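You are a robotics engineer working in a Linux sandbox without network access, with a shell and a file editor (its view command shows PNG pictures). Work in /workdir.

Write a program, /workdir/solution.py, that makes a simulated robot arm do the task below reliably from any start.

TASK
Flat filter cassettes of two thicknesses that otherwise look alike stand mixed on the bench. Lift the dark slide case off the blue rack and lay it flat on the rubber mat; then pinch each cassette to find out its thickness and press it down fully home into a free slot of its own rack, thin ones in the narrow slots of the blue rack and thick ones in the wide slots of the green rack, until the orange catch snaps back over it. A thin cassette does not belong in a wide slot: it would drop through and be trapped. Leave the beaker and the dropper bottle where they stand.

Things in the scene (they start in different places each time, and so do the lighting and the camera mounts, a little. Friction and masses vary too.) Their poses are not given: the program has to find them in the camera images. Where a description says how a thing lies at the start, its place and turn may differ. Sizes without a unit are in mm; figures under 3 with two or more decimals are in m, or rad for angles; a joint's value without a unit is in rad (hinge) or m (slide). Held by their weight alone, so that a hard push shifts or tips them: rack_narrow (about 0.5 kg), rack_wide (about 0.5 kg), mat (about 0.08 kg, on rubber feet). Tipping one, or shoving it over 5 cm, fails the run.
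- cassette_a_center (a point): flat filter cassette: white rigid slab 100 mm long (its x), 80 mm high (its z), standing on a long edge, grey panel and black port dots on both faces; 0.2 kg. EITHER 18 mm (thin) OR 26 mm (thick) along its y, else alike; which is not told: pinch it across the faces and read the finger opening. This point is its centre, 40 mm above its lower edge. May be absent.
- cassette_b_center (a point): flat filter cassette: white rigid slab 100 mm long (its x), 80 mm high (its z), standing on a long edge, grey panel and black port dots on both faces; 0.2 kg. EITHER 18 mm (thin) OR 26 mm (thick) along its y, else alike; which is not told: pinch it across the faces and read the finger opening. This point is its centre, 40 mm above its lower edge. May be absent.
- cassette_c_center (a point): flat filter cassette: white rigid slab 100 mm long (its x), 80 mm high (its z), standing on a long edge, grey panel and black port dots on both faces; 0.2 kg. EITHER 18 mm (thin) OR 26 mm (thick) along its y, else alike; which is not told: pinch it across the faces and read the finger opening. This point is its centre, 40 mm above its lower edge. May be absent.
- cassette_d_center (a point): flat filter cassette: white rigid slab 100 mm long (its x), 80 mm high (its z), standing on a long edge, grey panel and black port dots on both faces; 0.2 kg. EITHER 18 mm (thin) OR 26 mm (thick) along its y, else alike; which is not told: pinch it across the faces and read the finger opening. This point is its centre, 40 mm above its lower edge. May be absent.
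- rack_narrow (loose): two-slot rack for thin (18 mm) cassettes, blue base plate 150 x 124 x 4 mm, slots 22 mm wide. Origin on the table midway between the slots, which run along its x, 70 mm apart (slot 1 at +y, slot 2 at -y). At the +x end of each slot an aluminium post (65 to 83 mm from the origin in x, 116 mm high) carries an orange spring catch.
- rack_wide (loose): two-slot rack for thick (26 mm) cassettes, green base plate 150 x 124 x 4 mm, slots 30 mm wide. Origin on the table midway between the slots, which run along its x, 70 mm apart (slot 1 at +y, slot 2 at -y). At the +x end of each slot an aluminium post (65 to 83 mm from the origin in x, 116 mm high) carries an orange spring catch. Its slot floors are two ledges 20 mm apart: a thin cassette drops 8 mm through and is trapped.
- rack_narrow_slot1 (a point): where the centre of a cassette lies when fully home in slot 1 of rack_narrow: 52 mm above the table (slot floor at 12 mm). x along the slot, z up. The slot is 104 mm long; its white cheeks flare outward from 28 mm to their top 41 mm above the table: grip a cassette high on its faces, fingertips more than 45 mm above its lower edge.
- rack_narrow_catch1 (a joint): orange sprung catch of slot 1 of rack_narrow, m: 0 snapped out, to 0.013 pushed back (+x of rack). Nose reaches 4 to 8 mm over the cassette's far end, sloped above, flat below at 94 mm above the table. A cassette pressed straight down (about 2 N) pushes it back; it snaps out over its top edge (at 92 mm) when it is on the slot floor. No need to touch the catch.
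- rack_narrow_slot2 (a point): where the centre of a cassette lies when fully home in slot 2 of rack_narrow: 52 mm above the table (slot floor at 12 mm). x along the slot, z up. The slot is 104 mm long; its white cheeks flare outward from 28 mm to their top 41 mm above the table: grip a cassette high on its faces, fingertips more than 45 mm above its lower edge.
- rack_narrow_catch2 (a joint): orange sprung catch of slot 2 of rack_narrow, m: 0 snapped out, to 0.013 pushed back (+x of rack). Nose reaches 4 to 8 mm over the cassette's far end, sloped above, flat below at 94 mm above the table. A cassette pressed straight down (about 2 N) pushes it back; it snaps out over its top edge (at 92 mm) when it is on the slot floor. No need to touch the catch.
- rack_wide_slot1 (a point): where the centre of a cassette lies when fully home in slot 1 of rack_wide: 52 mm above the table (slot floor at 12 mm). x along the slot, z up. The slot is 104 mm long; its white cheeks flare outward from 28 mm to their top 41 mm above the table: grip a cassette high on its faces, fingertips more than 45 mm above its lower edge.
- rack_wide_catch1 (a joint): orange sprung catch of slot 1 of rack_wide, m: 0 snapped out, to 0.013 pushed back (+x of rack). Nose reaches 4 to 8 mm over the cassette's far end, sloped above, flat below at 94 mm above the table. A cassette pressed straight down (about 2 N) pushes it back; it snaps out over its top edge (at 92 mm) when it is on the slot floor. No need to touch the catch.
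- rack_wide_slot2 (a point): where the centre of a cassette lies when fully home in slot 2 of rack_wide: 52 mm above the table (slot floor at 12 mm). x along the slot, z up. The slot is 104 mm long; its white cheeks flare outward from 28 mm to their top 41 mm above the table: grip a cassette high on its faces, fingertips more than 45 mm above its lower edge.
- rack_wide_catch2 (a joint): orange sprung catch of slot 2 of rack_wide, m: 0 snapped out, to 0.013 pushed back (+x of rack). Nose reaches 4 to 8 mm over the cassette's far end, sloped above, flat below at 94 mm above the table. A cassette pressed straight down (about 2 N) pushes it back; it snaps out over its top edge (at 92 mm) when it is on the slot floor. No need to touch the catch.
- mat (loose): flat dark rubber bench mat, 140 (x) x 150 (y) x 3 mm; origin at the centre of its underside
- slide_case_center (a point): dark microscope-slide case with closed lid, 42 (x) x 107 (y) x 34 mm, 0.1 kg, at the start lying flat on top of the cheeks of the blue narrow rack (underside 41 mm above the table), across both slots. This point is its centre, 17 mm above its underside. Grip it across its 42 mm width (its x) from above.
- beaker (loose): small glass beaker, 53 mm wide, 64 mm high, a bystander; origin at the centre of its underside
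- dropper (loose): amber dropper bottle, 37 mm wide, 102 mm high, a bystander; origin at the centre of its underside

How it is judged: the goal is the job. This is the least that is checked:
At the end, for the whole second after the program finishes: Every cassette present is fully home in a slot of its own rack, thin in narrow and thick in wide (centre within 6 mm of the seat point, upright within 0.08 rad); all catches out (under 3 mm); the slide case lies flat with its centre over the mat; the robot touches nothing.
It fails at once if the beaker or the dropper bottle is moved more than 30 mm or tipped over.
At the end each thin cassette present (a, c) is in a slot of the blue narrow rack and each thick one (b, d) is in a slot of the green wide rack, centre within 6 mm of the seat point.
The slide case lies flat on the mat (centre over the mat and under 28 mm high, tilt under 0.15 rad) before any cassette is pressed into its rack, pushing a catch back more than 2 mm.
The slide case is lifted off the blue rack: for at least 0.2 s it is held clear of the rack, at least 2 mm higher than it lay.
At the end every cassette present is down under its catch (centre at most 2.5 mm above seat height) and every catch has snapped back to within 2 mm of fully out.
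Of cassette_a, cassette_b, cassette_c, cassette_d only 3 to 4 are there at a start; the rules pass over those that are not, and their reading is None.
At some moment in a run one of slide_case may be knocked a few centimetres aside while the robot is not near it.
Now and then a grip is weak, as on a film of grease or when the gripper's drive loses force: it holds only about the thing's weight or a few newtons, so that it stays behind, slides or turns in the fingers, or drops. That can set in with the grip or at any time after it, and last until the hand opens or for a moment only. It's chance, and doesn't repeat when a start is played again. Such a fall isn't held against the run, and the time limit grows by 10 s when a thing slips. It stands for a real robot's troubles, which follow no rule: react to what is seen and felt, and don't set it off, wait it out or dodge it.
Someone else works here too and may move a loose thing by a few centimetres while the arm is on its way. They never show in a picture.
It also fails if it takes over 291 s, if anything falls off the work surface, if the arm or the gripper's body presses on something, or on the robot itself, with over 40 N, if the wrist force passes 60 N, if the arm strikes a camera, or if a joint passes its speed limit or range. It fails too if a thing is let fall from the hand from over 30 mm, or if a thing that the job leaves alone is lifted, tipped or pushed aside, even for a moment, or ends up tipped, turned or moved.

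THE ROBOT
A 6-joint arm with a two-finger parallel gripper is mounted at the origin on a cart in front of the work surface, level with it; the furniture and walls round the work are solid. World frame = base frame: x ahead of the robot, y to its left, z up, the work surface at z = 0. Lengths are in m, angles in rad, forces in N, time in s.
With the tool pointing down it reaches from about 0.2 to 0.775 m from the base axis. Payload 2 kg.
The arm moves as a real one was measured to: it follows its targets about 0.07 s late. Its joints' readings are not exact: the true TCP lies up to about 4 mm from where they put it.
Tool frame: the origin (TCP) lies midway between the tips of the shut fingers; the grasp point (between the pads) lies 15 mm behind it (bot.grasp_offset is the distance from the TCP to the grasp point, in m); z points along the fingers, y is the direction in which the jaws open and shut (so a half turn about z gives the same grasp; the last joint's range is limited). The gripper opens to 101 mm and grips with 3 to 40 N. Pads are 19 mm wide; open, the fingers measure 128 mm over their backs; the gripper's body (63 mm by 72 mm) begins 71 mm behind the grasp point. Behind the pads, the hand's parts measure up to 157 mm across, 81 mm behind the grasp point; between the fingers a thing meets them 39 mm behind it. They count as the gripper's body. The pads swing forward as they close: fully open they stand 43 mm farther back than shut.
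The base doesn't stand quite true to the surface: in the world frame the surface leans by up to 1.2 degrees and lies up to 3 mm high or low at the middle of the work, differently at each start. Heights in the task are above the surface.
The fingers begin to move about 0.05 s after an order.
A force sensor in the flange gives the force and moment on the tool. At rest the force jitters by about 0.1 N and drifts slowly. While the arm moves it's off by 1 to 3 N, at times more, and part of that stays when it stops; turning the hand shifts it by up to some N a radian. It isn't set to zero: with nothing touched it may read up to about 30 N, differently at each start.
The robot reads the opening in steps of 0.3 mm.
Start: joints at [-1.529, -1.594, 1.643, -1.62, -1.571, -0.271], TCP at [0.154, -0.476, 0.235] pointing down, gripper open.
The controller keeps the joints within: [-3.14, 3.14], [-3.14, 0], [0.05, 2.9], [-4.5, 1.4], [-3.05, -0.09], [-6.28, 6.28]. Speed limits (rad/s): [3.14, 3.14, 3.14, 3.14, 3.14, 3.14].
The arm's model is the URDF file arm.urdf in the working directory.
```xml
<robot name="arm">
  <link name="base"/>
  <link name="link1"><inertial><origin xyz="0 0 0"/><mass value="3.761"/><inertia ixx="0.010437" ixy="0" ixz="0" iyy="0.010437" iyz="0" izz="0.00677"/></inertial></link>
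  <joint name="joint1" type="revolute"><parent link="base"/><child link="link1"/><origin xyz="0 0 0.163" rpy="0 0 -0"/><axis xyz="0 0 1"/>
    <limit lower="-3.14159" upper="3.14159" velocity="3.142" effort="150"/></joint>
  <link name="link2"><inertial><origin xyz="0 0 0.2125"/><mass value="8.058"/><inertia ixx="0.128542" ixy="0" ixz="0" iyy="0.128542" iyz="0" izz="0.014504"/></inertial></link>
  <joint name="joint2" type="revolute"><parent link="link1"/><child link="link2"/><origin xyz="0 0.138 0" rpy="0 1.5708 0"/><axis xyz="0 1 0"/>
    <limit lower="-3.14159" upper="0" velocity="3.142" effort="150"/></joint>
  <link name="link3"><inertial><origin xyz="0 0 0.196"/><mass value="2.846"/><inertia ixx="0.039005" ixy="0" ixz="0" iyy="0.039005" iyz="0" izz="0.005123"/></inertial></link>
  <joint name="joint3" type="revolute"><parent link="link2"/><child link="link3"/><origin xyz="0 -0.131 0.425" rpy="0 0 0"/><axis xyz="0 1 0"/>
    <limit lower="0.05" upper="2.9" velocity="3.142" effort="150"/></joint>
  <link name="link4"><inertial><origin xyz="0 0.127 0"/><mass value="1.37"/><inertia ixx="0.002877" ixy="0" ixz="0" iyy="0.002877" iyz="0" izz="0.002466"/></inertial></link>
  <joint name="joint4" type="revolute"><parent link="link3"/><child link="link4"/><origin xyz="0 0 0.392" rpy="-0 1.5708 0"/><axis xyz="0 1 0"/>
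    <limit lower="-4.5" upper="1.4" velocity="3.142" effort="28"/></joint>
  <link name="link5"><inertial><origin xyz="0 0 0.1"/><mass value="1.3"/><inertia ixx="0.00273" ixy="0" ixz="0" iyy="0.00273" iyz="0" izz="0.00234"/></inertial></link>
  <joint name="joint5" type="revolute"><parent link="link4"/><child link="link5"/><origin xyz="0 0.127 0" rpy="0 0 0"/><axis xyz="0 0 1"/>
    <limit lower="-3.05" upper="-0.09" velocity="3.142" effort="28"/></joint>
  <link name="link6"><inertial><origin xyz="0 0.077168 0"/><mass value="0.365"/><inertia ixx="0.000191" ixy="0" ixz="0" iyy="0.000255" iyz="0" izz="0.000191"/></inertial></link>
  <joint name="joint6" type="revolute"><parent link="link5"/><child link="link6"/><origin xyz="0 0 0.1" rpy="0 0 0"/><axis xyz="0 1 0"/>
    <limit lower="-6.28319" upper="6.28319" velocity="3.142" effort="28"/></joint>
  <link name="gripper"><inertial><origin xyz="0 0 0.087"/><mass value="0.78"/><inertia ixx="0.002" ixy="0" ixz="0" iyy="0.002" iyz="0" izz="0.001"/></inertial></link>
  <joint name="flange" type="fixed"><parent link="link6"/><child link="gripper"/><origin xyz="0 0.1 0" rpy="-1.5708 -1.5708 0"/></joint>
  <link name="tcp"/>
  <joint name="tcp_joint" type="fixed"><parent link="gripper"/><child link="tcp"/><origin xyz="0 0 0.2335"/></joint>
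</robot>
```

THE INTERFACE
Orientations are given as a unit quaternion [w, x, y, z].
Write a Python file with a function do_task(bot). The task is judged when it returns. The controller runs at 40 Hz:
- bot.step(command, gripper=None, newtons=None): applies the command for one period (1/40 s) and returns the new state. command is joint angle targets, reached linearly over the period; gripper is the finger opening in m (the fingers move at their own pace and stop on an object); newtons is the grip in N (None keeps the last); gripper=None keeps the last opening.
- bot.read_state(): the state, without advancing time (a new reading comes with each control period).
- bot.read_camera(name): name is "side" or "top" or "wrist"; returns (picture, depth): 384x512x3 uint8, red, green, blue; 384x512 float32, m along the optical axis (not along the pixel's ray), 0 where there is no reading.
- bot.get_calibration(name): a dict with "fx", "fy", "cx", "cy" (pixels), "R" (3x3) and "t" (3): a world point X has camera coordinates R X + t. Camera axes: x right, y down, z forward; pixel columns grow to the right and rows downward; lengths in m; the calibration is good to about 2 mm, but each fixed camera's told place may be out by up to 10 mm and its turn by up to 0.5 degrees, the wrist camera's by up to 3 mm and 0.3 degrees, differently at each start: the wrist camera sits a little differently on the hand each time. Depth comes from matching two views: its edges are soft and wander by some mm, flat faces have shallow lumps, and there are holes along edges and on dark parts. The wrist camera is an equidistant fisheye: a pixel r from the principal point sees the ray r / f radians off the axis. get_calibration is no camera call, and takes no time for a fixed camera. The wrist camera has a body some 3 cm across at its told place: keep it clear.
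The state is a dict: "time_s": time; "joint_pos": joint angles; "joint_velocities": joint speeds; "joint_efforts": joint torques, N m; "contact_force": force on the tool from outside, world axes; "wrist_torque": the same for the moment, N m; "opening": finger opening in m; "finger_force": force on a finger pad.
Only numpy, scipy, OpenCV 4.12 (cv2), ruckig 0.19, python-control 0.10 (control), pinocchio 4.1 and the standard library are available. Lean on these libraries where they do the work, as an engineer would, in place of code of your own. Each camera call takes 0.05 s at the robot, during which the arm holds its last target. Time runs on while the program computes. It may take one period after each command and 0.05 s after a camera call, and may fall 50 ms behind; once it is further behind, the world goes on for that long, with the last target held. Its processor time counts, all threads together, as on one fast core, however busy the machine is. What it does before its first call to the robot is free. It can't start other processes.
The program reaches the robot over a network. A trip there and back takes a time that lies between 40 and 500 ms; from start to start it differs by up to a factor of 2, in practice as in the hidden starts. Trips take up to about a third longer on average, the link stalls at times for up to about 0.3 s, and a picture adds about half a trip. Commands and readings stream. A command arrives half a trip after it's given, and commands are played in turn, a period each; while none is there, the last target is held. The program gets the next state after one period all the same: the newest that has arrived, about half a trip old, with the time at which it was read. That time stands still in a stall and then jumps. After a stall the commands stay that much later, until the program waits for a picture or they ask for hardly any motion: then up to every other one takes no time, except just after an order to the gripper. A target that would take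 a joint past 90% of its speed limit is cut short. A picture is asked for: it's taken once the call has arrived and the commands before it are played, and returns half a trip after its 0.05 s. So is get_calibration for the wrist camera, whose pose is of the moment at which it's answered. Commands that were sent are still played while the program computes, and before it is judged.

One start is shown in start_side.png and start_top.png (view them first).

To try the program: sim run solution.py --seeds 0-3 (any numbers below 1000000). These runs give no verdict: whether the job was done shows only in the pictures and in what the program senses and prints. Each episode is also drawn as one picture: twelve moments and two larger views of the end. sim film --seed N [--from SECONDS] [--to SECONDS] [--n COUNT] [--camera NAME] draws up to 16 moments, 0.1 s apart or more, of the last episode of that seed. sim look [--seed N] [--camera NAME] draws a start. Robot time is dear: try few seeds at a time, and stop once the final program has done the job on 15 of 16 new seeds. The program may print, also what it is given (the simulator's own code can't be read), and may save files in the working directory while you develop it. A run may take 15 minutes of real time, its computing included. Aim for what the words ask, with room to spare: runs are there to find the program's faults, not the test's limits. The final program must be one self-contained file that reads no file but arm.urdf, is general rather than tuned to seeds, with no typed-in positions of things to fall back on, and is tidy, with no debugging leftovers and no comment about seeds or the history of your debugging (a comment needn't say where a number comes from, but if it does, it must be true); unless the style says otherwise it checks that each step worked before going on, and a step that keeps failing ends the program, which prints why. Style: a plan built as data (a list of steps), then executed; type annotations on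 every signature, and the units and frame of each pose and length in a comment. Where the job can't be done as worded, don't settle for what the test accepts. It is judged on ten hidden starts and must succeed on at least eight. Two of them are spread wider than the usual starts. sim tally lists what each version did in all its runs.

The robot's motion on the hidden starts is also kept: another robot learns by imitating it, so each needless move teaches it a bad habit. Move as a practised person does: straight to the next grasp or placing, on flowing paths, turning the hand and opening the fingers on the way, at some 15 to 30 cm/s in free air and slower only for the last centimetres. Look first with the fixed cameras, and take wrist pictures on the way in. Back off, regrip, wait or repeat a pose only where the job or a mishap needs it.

View /workdir/start_side.png

View /workdir/start_top.png

```bash
cd /workdir; ls -la; sim --help; sim run --help; sim look --help; sim film --help; nproc; python -V; python -c "import matplotlib; print(matplotlib.__version__)"
```

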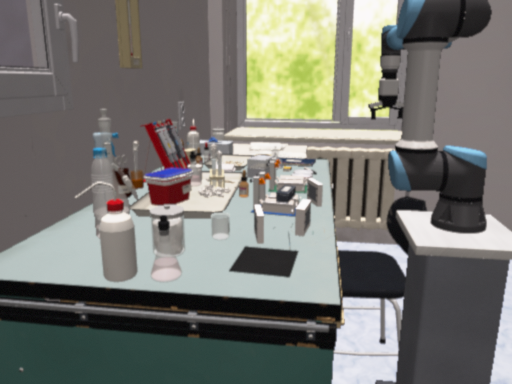

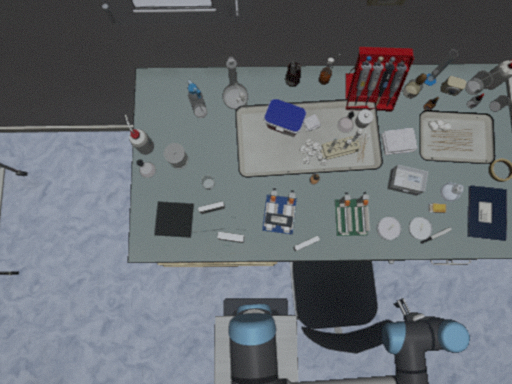

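```text
total 572
drwxr-xr-x  3 agent agent   4096 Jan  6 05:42 .
drwxr-xr-x 23 root  root    4096 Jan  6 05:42 ..
-rw-r--r--  1 agent agent   2854 Jan  1  1970 arm.urdf
drwxr-xr-x  2 agent agent   4096 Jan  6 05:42 pics
-rw-r--r--  1 agent agent 238914 Jan  1  1970 start_side.png
-rw-r--r--  1 agent agent 324270 Jan  1  1970 start_top.png
usage: sim [-h] {run,look,film,tally} ...

positional arguments:
  {run,look,film,tally}

options:
  -h, --help            show this help message and exit
usage: sim run [-h] [--seeds SEEDS] [--film] program

positional arguments:
  program

options:
  -h, --help     show this help message and exit
  --seeds SEEDS
  --film
usage: sim look [-h] [--seed SEED] [--camera CAMERA]

options:
  -h, --help       show this help message and exit
  --seed SEED
  --camera CAMERA
usage: sim film [-h] [--seed SEED] [--from START] [--to STOP] [--n N]
                [--camera CAMERA]

options:
  -h, --help       show this help message and exit
  --seed SEED
  --from START
  --to STOP
  --n N
  --camera CAMERA
4
Python 3.13.15
3.11.2
```

```bash
cd /workdir; mkdir -p dev data; cat > dev/cap.py <<'E'
import numpy as np, pickle, time
def do_task(bot):
    d={}
    s=bot.read_state(); print(s, bot.grasp_offset, [a for a in dir(bot) if not a.startswith('_')])
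    for n in ("top","side","wrist"):
        c=bot.get_calibration(n); im,dp=bot.read_camera(n)
        d[n]=(im,dp,c); print(n,c, bot.read_state()['time_s'])
    d['s']=s
    import os
    k=len([f for f in os.listdir('/workdir/data') if f.startswith('cap')])
    pickle.dump(d,open(f'/workdir/data/cap{k}.pkl','wb'))
E
sim run dev/cap.py --seeds 0; ls pics data; sim look --seed 1; sim tally
```

```text
seed 0: ran (1.77 s)
  peaks (forces smoothed over 0.04 s; joint_speed as a share of its limit): {'wrist_N': 0.02, 'joint_speed': 0.0}
  printed:
    {'time_s': 0.0, 'joint_pos': array([-1.529304, -1.5939  ,  1.6434  , -1.6203  , -1.5708  , -0.271308]), 'joint_velocities': array([ 3.64903086e-04, -4.10788916e-04, -4.64725486e-04, -3.24345270e-04,
           -4.16246845e-04,  2.21074837e-05]), 'joint_efforts': array([-1.64825538e-01, -2.11611783e+01, -2.25301427e+01, -2.41784481e+00,
            5.51311188e-05,  3.82636842e-03]), 'contact_force': array([  7.66694795,  14.46028704, -24.20340008]), 'wrist_torque': array([ 0.47786703, -0.02878942,  0.13555792]), 'finger_force': 0.0, 'opening': 0.10065} 0.015 ['IKError', 'get_calibration', 'grasp_offset', 'read_camera', 'read_state', 'step']
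    top {'fx': 409.37926132853954, 'fy': 409.37926132853954, 'cx': 252.78299854759413, 'cy': 197.61478007713384, 'R': array([[-2.32795540e-04, -9.99955129e-01, -9.47021716e-03],
           [-9.87341636e-01,  1.73188895e-03, -1.58598529e-01],
           [ 1.58607814e-01,  9.31341868e-03, -9.87297737e-01]]), 't': array([0.01534092, 0.61995859, 1.58056664])} 0.1
    side {'fx': 427.79970299558994, 'fy': 427.79970299558994, 'cx': 260.4112648280897, 'cy': 188.2605840335982, 'R': array([[-0.98813805, -0.15308137, -0.01221876],
           [-0.02959161,  0.26787872, -0.96299809],
           [ 0.15069021, -0.95121348, -0.26923108]]), 't': array([0.58723699, 0.09826627, 1.25463642])} 0.225
    wrist {'fx': 297.3186396354542, 'fy': 297.3186396354542, 'cx': 250.98387129199307, 'cy': 193.6478156126667, 'R': array([[-9.51416332e-01, -3.07906766e-01, -6.21818776e-04],
           [-2.82843243e-01,  8.73169660e-01,  3.96956477e-01],
           [-1.21682632e-01,  3.77846753e-01, -9.17837223e-01]]), 't': array([0.01691806, 0.37951747, 0.60943705])} 0.4417
1 run
data:
cap0.pkl

pics:
picture: /workdir/pics/look_1.png
version 1, dev/cap.py: 1 runs, on seeds 0; peak wrist force 0 N, highest fall 0 mm, largest shift of a thing to be left alone 0 mm
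The program as it stands hasn't run.
```

View /workdir/pics/look_1.png

```bash
cd /workdir; cat > dev/v.py <<'E'
import pickle,numpy as np,cv2,sys
import matplotlib; matplotlib.use('Agg'); import matplotlib.pyplot as plt
d=pickle.load(open('data/cap0.pkl','rb'))
fig,a=plt.subplots(3,2,figsize=(18,20))
for i,n in enumerate(("top","side","wrist")):
    im,dp,c=d[n]
    v,u=np.mgrid[:384,:512]
    x=(u-c['cx'])/c['fx'];y=(v-c['cy'])/c['fy']
    if n=='wrist':
        r=np.hypot(x,y);k=np.tan(r)/r;x=x*k;y=y*k
    P=(np.dstack([x*dp,y*dp,dp])-c['t'])@c['R']
    z=P[...,2].copy(); z[dp==0]=np.nan
    a[i,0].imshow(im); m=a[i,1].imshow(z if n!='wrist' else dp,vmin=-.02,vmax=.13 if n!='wrist' else .4,cmap='turbo');plt.colorbar(m)
    if n=='top':
        for k in a[i]: k.set_xlim(120,420);k.set_ylim(280,100)
    if n=='side':
        for k in a[i]: k.set_xlim(130,380);k.set_ylim(300,120)
plt.tight_layout();plt.savefig('pics/v.png',dpi=90)
E
python dev/v.py
```

View /workdir/pics/v.png

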